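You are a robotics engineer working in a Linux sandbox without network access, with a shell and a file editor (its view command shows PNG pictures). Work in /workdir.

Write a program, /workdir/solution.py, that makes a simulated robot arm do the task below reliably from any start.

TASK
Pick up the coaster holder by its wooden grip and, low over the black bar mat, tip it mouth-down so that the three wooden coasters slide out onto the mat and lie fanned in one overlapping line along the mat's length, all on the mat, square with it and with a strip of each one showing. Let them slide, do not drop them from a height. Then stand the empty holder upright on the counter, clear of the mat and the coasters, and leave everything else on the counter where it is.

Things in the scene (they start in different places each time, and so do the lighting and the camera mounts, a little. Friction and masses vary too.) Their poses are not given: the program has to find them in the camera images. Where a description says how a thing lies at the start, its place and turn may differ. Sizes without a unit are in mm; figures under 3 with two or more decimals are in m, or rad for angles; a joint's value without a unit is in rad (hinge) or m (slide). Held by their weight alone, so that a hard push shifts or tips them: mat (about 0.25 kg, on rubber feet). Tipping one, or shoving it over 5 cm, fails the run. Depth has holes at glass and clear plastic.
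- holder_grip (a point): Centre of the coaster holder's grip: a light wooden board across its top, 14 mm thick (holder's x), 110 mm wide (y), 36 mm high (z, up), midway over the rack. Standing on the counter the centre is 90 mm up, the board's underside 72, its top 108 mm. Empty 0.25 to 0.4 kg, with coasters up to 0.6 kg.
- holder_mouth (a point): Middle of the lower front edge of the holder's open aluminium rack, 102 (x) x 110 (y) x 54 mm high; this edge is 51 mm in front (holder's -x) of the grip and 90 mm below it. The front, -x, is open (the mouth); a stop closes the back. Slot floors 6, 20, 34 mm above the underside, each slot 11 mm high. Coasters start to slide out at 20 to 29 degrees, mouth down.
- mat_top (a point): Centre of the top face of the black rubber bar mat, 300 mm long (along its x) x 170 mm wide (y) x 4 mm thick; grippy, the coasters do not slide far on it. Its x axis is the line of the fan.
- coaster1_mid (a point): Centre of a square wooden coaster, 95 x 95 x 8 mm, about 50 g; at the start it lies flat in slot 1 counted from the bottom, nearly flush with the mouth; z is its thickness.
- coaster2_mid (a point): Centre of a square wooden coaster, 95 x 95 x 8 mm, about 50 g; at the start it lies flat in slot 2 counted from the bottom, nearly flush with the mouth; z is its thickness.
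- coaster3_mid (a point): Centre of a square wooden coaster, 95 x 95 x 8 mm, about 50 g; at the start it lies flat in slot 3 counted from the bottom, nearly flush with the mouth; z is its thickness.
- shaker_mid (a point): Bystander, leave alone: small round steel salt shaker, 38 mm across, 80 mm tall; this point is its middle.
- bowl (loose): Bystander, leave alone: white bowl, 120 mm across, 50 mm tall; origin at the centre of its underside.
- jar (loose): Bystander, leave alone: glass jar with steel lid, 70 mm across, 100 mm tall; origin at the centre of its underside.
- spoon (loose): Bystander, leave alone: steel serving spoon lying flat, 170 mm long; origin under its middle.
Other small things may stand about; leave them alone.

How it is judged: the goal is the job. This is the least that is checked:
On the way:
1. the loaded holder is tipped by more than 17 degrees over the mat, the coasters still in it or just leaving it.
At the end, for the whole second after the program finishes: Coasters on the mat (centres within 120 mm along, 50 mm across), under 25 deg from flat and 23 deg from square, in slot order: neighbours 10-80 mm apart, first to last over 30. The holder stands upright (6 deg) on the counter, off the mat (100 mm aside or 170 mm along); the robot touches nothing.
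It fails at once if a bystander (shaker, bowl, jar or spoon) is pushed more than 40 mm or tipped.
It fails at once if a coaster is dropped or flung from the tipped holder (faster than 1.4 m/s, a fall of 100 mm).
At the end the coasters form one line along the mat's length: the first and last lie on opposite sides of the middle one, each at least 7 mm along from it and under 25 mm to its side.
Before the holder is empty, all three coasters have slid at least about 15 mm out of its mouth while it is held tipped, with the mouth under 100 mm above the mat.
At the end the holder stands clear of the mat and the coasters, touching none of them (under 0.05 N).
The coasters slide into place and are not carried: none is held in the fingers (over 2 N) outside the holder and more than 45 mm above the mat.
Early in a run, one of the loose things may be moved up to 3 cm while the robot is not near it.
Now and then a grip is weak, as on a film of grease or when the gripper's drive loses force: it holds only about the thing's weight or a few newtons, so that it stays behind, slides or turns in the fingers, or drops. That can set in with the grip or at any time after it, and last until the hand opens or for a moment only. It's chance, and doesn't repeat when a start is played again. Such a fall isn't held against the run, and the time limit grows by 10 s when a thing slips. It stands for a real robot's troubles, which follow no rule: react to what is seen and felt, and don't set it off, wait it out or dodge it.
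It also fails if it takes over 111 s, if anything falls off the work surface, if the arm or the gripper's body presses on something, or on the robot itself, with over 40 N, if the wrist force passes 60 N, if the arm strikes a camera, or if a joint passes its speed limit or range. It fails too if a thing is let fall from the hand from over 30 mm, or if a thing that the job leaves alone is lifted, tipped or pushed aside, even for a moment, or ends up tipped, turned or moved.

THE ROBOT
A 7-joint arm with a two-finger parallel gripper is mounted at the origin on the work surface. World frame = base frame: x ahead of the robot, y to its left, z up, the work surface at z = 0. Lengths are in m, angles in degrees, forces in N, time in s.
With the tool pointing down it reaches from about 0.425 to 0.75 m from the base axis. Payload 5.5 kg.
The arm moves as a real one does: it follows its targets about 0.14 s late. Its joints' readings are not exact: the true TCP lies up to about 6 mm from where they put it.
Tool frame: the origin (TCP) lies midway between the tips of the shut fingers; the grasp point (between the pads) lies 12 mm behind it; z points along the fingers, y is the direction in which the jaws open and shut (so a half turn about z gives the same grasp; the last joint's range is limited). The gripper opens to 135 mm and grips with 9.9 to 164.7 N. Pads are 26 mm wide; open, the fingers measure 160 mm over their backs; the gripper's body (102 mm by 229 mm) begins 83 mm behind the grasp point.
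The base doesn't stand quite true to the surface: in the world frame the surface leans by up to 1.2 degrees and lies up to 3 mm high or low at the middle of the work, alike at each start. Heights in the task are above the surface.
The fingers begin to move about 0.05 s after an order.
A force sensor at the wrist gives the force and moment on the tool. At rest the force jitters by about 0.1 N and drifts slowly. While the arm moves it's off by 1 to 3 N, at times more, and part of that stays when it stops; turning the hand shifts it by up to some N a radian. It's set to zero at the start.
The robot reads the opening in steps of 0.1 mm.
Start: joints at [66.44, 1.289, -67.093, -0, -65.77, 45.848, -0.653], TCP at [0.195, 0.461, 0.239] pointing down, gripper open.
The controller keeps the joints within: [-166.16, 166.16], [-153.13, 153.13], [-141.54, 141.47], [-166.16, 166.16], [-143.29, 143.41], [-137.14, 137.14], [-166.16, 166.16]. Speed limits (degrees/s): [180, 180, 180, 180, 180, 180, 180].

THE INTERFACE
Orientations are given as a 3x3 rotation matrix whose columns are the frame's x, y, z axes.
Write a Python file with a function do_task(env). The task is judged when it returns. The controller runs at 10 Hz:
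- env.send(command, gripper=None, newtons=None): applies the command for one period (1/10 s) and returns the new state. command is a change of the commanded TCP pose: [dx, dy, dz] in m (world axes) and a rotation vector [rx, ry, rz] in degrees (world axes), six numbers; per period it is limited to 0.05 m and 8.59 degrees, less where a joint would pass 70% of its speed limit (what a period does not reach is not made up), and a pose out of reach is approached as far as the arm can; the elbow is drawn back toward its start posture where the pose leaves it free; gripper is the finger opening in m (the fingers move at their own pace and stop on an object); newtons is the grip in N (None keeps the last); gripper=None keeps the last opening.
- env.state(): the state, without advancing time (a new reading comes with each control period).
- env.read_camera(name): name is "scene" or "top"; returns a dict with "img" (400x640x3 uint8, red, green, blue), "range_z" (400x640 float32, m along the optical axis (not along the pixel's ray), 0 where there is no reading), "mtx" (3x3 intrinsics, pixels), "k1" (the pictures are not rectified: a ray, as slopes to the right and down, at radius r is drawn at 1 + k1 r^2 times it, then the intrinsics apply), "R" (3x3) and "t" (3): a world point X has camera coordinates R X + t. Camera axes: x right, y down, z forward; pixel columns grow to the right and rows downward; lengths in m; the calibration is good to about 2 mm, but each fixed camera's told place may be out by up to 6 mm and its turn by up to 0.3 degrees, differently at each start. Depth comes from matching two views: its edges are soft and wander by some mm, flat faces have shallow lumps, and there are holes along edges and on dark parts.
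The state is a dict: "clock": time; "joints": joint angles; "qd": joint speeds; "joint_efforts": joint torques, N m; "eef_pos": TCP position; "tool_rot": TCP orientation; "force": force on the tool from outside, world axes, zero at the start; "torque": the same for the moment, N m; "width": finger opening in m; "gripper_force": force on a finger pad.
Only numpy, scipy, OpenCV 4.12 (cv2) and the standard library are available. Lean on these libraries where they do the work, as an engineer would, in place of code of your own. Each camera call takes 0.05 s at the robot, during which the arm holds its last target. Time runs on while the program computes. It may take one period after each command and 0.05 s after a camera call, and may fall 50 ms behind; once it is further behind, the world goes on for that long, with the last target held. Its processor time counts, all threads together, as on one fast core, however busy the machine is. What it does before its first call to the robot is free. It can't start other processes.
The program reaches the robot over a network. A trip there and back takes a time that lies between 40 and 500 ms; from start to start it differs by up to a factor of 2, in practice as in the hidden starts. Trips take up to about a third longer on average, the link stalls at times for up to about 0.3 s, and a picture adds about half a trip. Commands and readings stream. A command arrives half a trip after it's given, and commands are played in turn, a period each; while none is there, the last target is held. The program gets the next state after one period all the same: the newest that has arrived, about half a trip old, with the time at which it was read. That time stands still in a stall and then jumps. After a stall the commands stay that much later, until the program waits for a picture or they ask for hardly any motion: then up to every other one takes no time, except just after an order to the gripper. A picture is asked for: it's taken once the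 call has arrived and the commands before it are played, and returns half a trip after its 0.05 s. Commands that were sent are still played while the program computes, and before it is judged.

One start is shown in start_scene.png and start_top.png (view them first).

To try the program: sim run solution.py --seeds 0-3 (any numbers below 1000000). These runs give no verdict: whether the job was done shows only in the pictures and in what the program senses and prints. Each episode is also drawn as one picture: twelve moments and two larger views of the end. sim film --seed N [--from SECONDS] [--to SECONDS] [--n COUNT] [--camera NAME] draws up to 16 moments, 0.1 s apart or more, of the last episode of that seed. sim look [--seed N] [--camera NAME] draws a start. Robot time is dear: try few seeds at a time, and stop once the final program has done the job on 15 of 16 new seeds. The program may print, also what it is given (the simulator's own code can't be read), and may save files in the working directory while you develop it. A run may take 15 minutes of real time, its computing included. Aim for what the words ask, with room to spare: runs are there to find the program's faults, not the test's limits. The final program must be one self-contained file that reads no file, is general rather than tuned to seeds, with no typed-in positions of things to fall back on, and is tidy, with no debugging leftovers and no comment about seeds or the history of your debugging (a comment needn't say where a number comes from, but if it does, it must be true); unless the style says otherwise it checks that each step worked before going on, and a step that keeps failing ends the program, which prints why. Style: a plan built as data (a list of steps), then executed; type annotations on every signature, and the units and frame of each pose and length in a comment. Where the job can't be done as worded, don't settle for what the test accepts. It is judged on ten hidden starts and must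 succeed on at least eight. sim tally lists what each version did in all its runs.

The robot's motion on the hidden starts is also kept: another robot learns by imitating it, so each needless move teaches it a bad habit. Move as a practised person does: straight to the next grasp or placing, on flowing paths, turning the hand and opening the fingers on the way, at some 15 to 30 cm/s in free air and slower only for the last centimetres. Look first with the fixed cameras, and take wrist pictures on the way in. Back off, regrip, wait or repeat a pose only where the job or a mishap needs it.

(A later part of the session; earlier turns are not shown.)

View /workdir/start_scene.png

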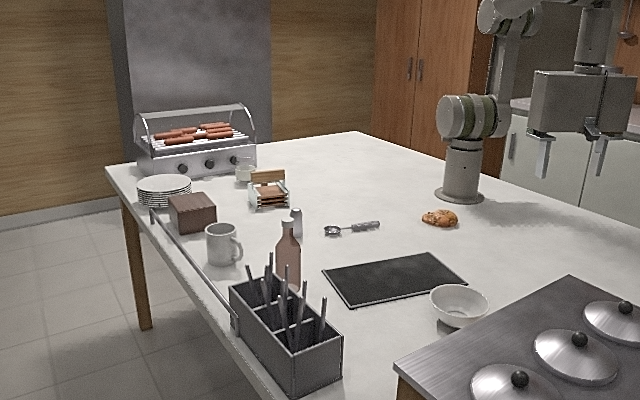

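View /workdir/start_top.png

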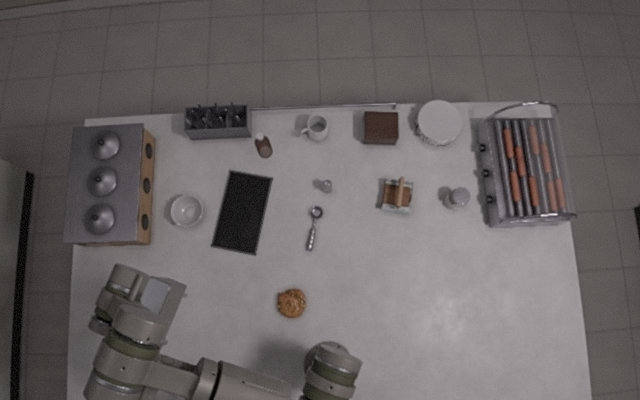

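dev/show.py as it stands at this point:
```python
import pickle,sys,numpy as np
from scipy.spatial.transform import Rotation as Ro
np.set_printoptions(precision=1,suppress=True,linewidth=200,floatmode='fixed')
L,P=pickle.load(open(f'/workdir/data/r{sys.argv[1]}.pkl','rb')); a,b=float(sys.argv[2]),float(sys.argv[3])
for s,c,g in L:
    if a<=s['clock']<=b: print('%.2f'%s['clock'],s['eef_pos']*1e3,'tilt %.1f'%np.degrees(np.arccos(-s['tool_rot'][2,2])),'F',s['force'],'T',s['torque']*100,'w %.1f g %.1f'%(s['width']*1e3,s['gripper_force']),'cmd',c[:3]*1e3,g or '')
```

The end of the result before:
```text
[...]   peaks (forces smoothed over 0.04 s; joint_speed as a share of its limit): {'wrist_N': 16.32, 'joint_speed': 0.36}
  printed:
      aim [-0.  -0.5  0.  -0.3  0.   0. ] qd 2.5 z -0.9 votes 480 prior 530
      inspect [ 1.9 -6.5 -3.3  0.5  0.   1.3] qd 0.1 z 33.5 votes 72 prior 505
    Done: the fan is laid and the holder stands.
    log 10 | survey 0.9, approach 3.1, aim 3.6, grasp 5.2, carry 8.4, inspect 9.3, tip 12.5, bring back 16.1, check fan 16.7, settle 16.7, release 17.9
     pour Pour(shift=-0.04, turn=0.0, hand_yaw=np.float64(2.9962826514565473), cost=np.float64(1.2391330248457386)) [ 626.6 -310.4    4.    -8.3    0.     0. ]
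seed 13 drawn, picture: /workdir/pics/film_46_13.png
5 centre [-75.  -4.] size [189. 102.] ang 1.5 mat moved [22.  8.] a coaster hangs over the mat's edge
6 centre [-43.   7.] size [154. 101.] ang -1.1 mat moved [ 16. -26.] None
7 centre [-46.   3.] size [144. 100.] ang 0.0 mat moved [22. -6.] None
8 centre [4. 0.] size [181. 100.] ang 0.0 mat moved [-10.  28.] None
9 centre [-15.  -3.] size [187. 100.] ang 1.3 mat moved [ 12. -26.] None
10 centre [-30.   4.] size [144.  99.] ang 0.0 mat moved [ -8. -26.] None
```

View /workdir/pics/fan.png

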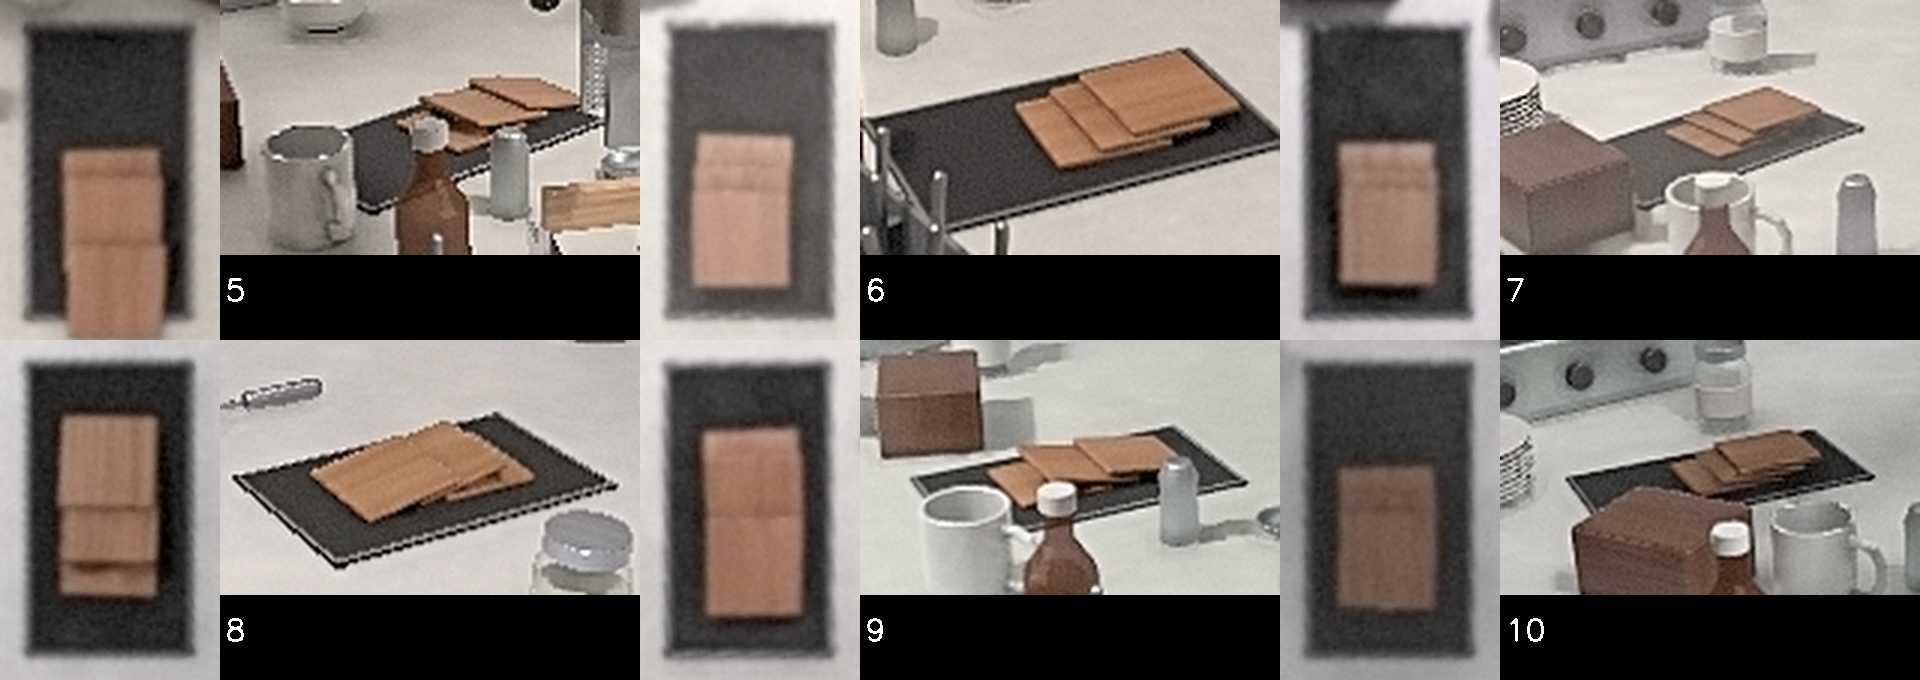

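```bash
cd /workdir; cat > dev/zf.py <<'E'
import cv2,numpy as np,sys,subprocess
seed,a,b,cx,cy=sys.argv[1:6]; cx,cy=float(cx),float(cy)
o=subprocess.run(['sim','film','--seed',seed,'--from',a,'--to',b,'--n','16'],capture_output=True,text=True).stdout; im=cv2.imread(o.split()[-1])
H,W=im.shape[0]//4,im.shape[1]//4; t=[]
for r in range(4):
  for c in range(4):
    T=im[r*H:(r+1)*H,c*W:(c+1)*W]; z=cv2.resize(T[int(H*(cy-.14)):int(H*(cy+.1)),int(W*(cx-.14)):int(W*(cx+.14))],(400,256),interpolation=4); z[:14,:70]=T[:14,:70]; t.append(z)
cv2.imwrite('pics/z%s.png'%(sys.argv[6] if len(sys.argv)>6 else 1),np.vstack([np.hstack(t[k:k+4]) for k in range(0,16,4)]))
E
python3 dev/zf.py 29 11.2 12.7 .65 .6 1; python3 dev/zf.py 27 10.1 11.6 .38 .5 2; python3 dev/show.py 8 10.6 13.3 | cut -c1-110
```

View /workdir/pics/z1.png

View /workdir/pics/z2.png

```text
10.63 [382.5 208.4 104.0] tilt 2.3 F [-1.5  1.0 -4.7] T [ 3.5 -7.7 -0.3] w 13.9 g 15.0 cmd [ 4.1 -2.1 -1.9] 
10.74 [384.6 206.4 102.4] tilt 4.3 F [-1.8  0.3 -3.7] T [ -1.2 -15.3  -1.4] w 13.9 g 15.0 cmd [ 4.7 -1.5 -0.5]
10.82 [386.5 205.0 100.4] tilt 6.1 F [-1.5  0.5 -4.3] T [ -0.5 -27.7  -0.2] w 13.9 g 15.0 cmd [ 5.1 -1.0  0.5]
10.93 [390.0 202.5  97.4] tilt 9.4 F [-1.5  0.5 -4.9] T [ -7.3 -43.4   0.1] w 13.9 g 15.0 cmd [ 5.4 -0.7  1.0]
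11.06 [394.9 200.0  94.7] tilt 13.6 F [-0.5  1.0 -4.6] T [ -9.8 -65.4  -0.9] w 13.9 g 15.0 cmd [ 5.2 -0.7  0.7
11.16 [399.5 198.4  93.8] tilt 17.0 F [-1.2  0.8 -4.6] T [-12.9 -84.4  -0.8] w 13.9 g 15.0 cmd [ 4.4 -0.6  0.4
11.24 [403.6 197.5  93.6] tilt 19.8 F [-2.4  0.4 -4.1] T [-14.2 -96.3  -0.4] w 13.9 g 15.0 cmd [ 3.1 -0.4  0.2
11.32 [407.5 196.8  94.0] tilt 22.3 F [-1.5  0.2 -3.8] T [ -15.1 -110.3   -0.6] w 13.9 g 15.0 cmd [ 1.6 -0.2  
11.43 [413.2 196.1  94.7] tilt 25.9 F [-1.0  0.3 -5.1] T [ -16.7 -125.6   -0.8] w 13.9 g 15.0 cmd [ 0.5 -0.1  
11.50 [416.9 195.7  95.0] tilt 28.3 F [-0.9 -0.0 -4.6] T [ -17.0 -135.8   -1.8] w 13.9 g 15.0 cmd [-0.2  0.0  
11.66 [422.6 194.8  95.1] tilt 32.1 F [-1.4  0.8 -3.5] T [ -16.2 -138.5   -1.7] w 13.9 g 15.0 cmd [-1.1  0.2  
11.72 [424.0 194.6  95.5] tilt 33.2 F [-1.6  1.7  1.7] T [   3.8 -102.7   -7.1] w 13.9 g 15.0 cmd [-2.6  0.4  
11.84 [425.6 194.1  96.5] tilt 34.2 F [-1.0  2.1 -0.5] T [  28.3 -144.2  -19.2] w 13.9 g 15.0 cmd [-4.3  0.6  
11.96 [425.9 193.2  97.4] tilt 34.5 F [-2.1  0.9 -3.9] T [ -16.2 -155.7   -2.8] w 13.9 g 15.0 cmd [-5.6  0.8  
12.05 [425.4 192.7  98.0] tilt 34.6 F [-2.1  0.9 -3.7] T [ -17.1 -145.8   -1.8] w 13.9 g 15.0 cmd [-6.6  1.0  
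12.12 [425.3 192.8  98.0] tilt 34.6 F [-1.8  0.5 -4.1] T [ -24.9 -153.8    2.2] w 13.9 g 15.0 cmd [-6.9  1.0  
12.24 [422.3 193.1 101.7] tilt 34.6 F [-1.1  1.0 -3.7] T [ -14.6 -158.0   -5.0] w 13.9 g 15.0 cmd [-7.3  1.0  
12.30 [417.9 192.5 104.8] tilt 34.9 F [-1.4  1.2 -4.5] T [ -14.5 -154.1   -4.4] w 13.9 g 15.0 cmd [-7.5  1.1  
12.46 [408.2 192.8 111.1] tilt 34.5 F [-1.1  0.7 -3.4] T [ -22.5 -152.6    0.0] w 13.9 g 15.0 cmd [-7.6  1.0 -
12.52 [404.3 194.0 112.9] tilt 34.2 F [-1.9  1.7 -3.1] T [ -23.8 -150.1    0.5] w 13.9 g 15.0 cmd [-7.5  1.0 -
12.65 [394.2 197.9 116.5] tilt 32.9 F [-1.3 -0.0 -3.8] T [ -25.7 -141.1    1.1] w 13.9 g 15.0 cmd [-7.3  1.0 -
12.76 [385.6 201.2 117.9] tilt 31.3 F [-1.7  1.1 -4.0] T [ -17.9 -133.1   -1.5] w 13.9 g 15.0 cmd [-7.2  1.0 -
12.85 [378.6 202.1 117.9] tilt 29.6 F [-0.8  0.6 -4.0] T [ -20.5 -127.3   -0.7] w 13.9 g 15.0 cmd [-7.1  0.9 -
12.96 [370.4 203.3 117.0] tilt 27.3 F [-1.5  0.3 -3.7] T [ -22.9 -118.1    3.1] w 13.9 g 15.0 cmd [-7.2  1.0 -
13.06 [362.8 204.4 115.3] tilt 25.1 F [-1.5  0.3 -3.7] T [ -18.6 -109.1    0.2] w 13.9 g 15.0 cmd [-7.3  1.0 -
13.15 [356.0 205.3 113.1] tilt 23.0 F [-1.5  0.6 -3.8] T [ -17.4 -101.0    0.2] w 13.9 g 15.0 cmd [-7.4  1.0 -
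13.26 [348.0 206.4 110.0] tilt 20.5 F [-1.3  1.1 -3.5] T [-15.7 -90.3  -0.6] w 13.9 g 15.0 cmd [-7.4  1.0 -0.9
```

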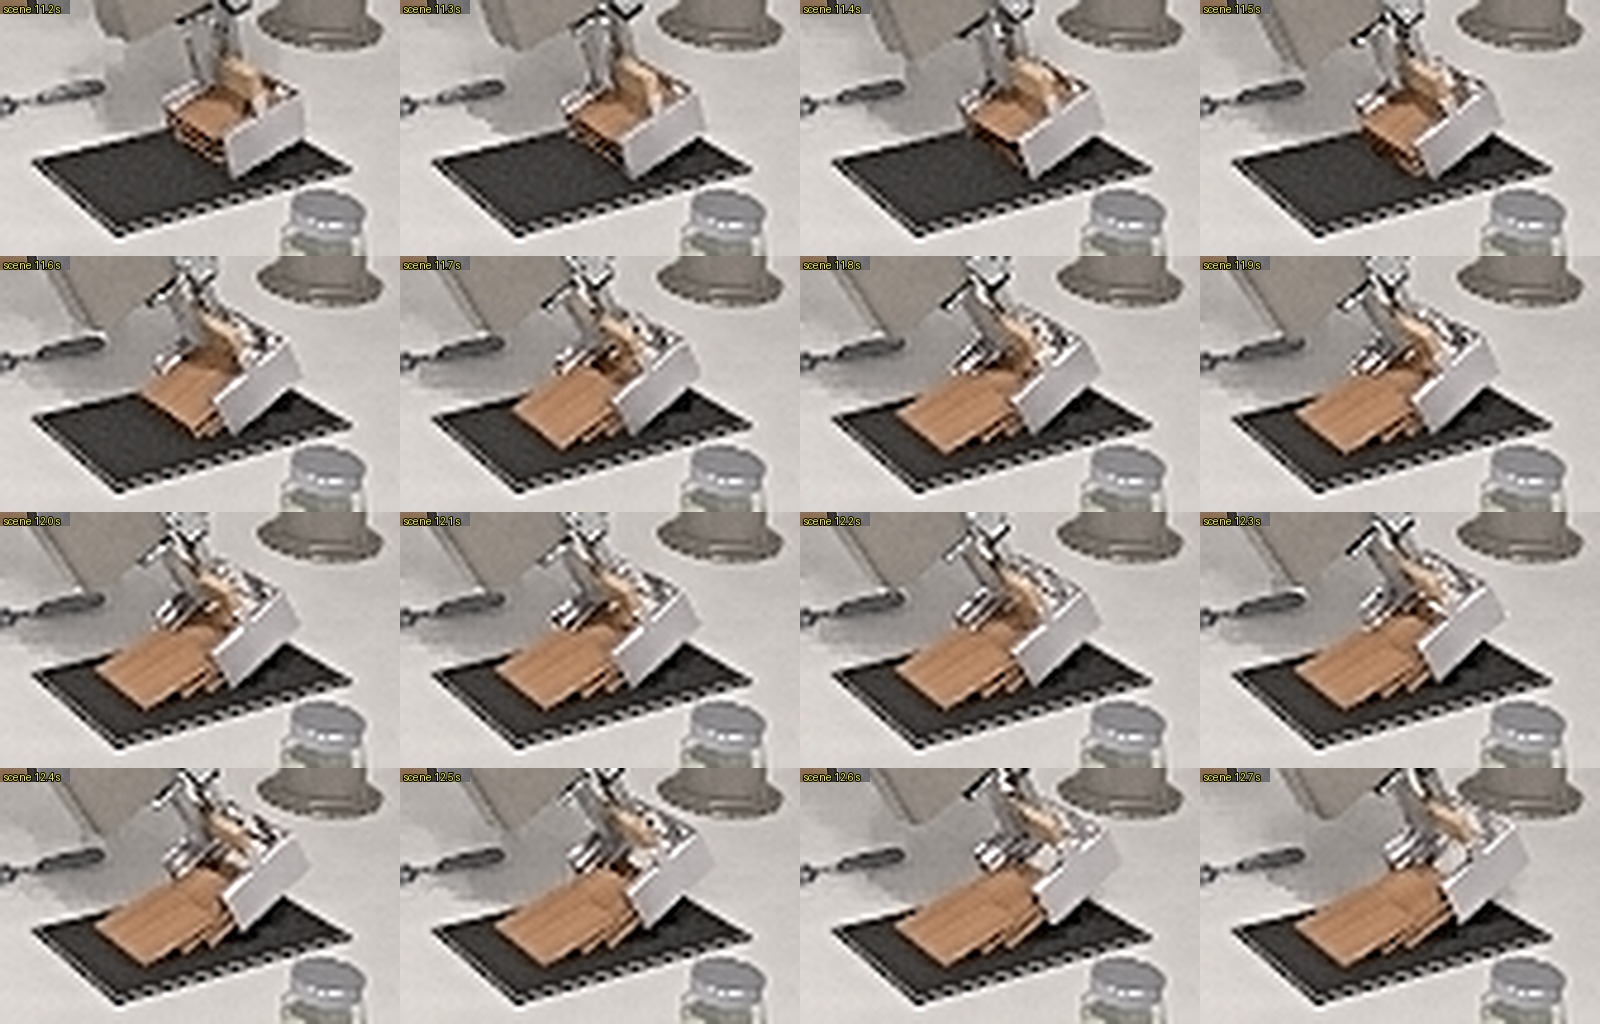

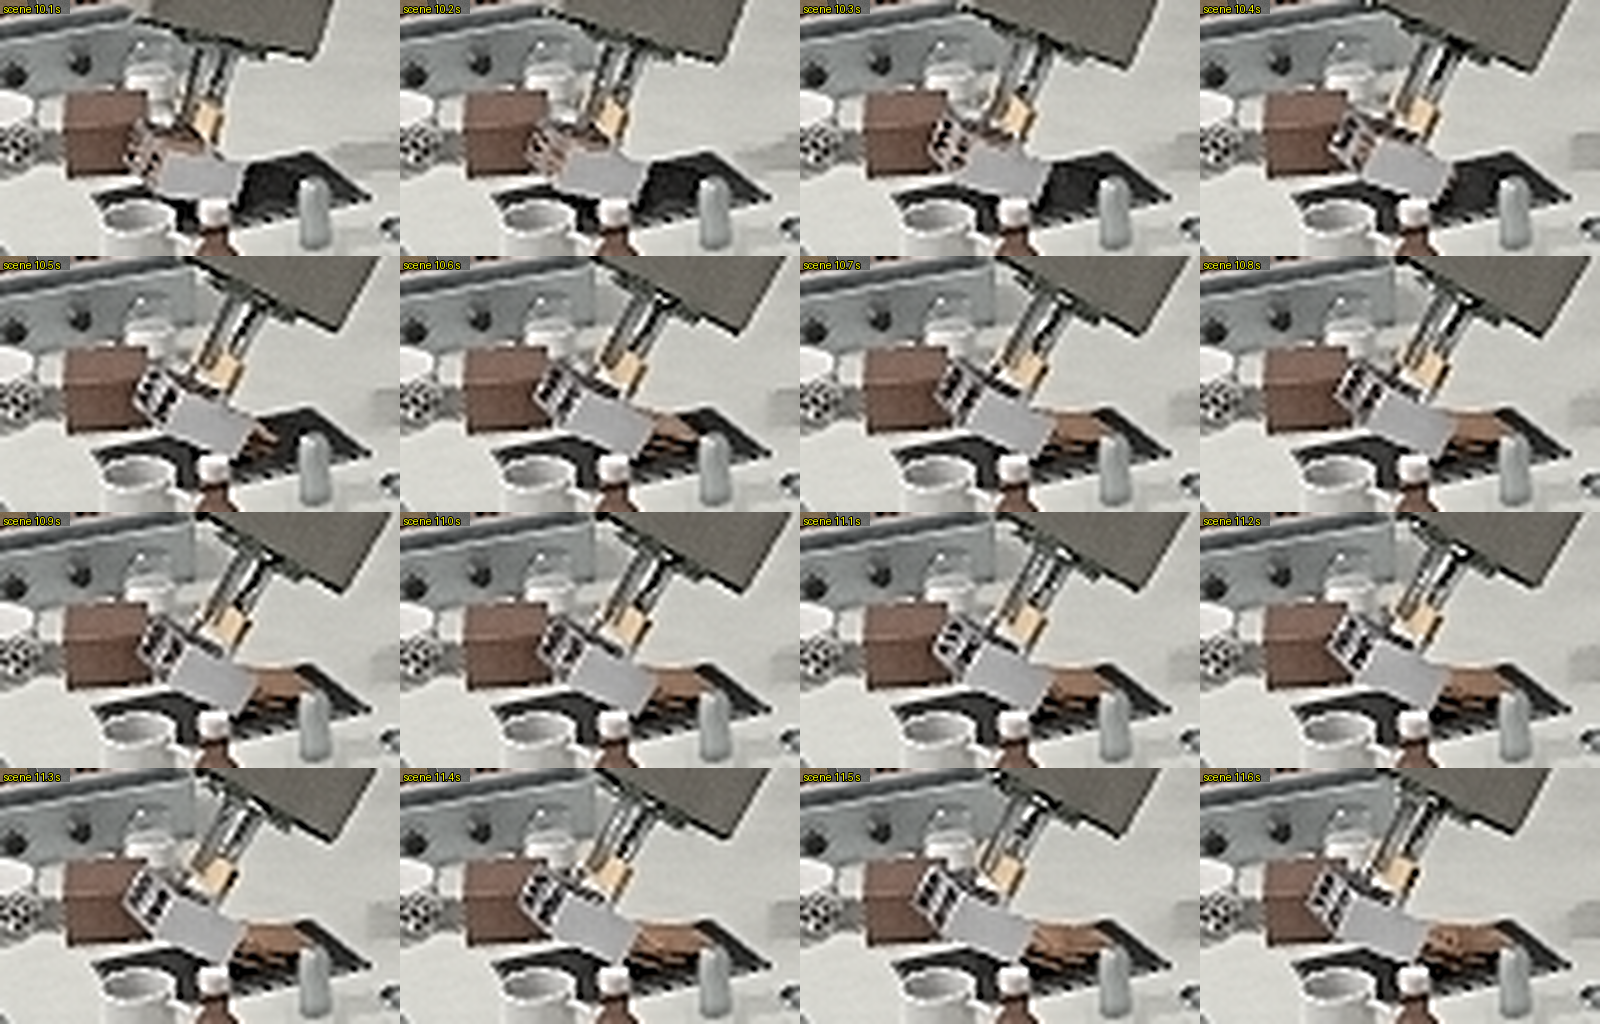

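```bash
which gcc cc g++ clang tcc rustc go; python3 -c "import numba" ; python3 -m pip list 2>/dev/null
```

```text
which: no gcc in (/usr/local/sbin:/usr/local/bin:/usr/sbin:/usr/bin:/sbin:/bin)
which: no cc in (/usr/local/sbin:/usr/local/bin:/usr/sbin:/usr/bin:/sbin:/bin)
which: no g++ in (/usr/local/sbin:/usr/local/bin:/usr/sbin:/usr/bin:/sbin:/bin)
which: no clang in (/usr/local/sbin:/usr/local/bin:/usr/sbin:/usr/bin:/sbin:/bin)
which: no tcc in (/usr/local/sbin:/usr/local/bin:/usr/sbin:/usr/bin:/sbin:/bin)
which: no rustc in (/usr/local/sbin:/usr/local/bin:/usr/sbin:/usr/bin:/sbin:/bin)
which: no go in (/usr/local/sbin:/usr/local/bin:/usr/sbin:/usr/bin:/sbin:/bin)
Traceback (most recent call last):
  File "<string>", line 1, in <module>
    import numba
ModuleNotFoundError: No module named 'numba'
```

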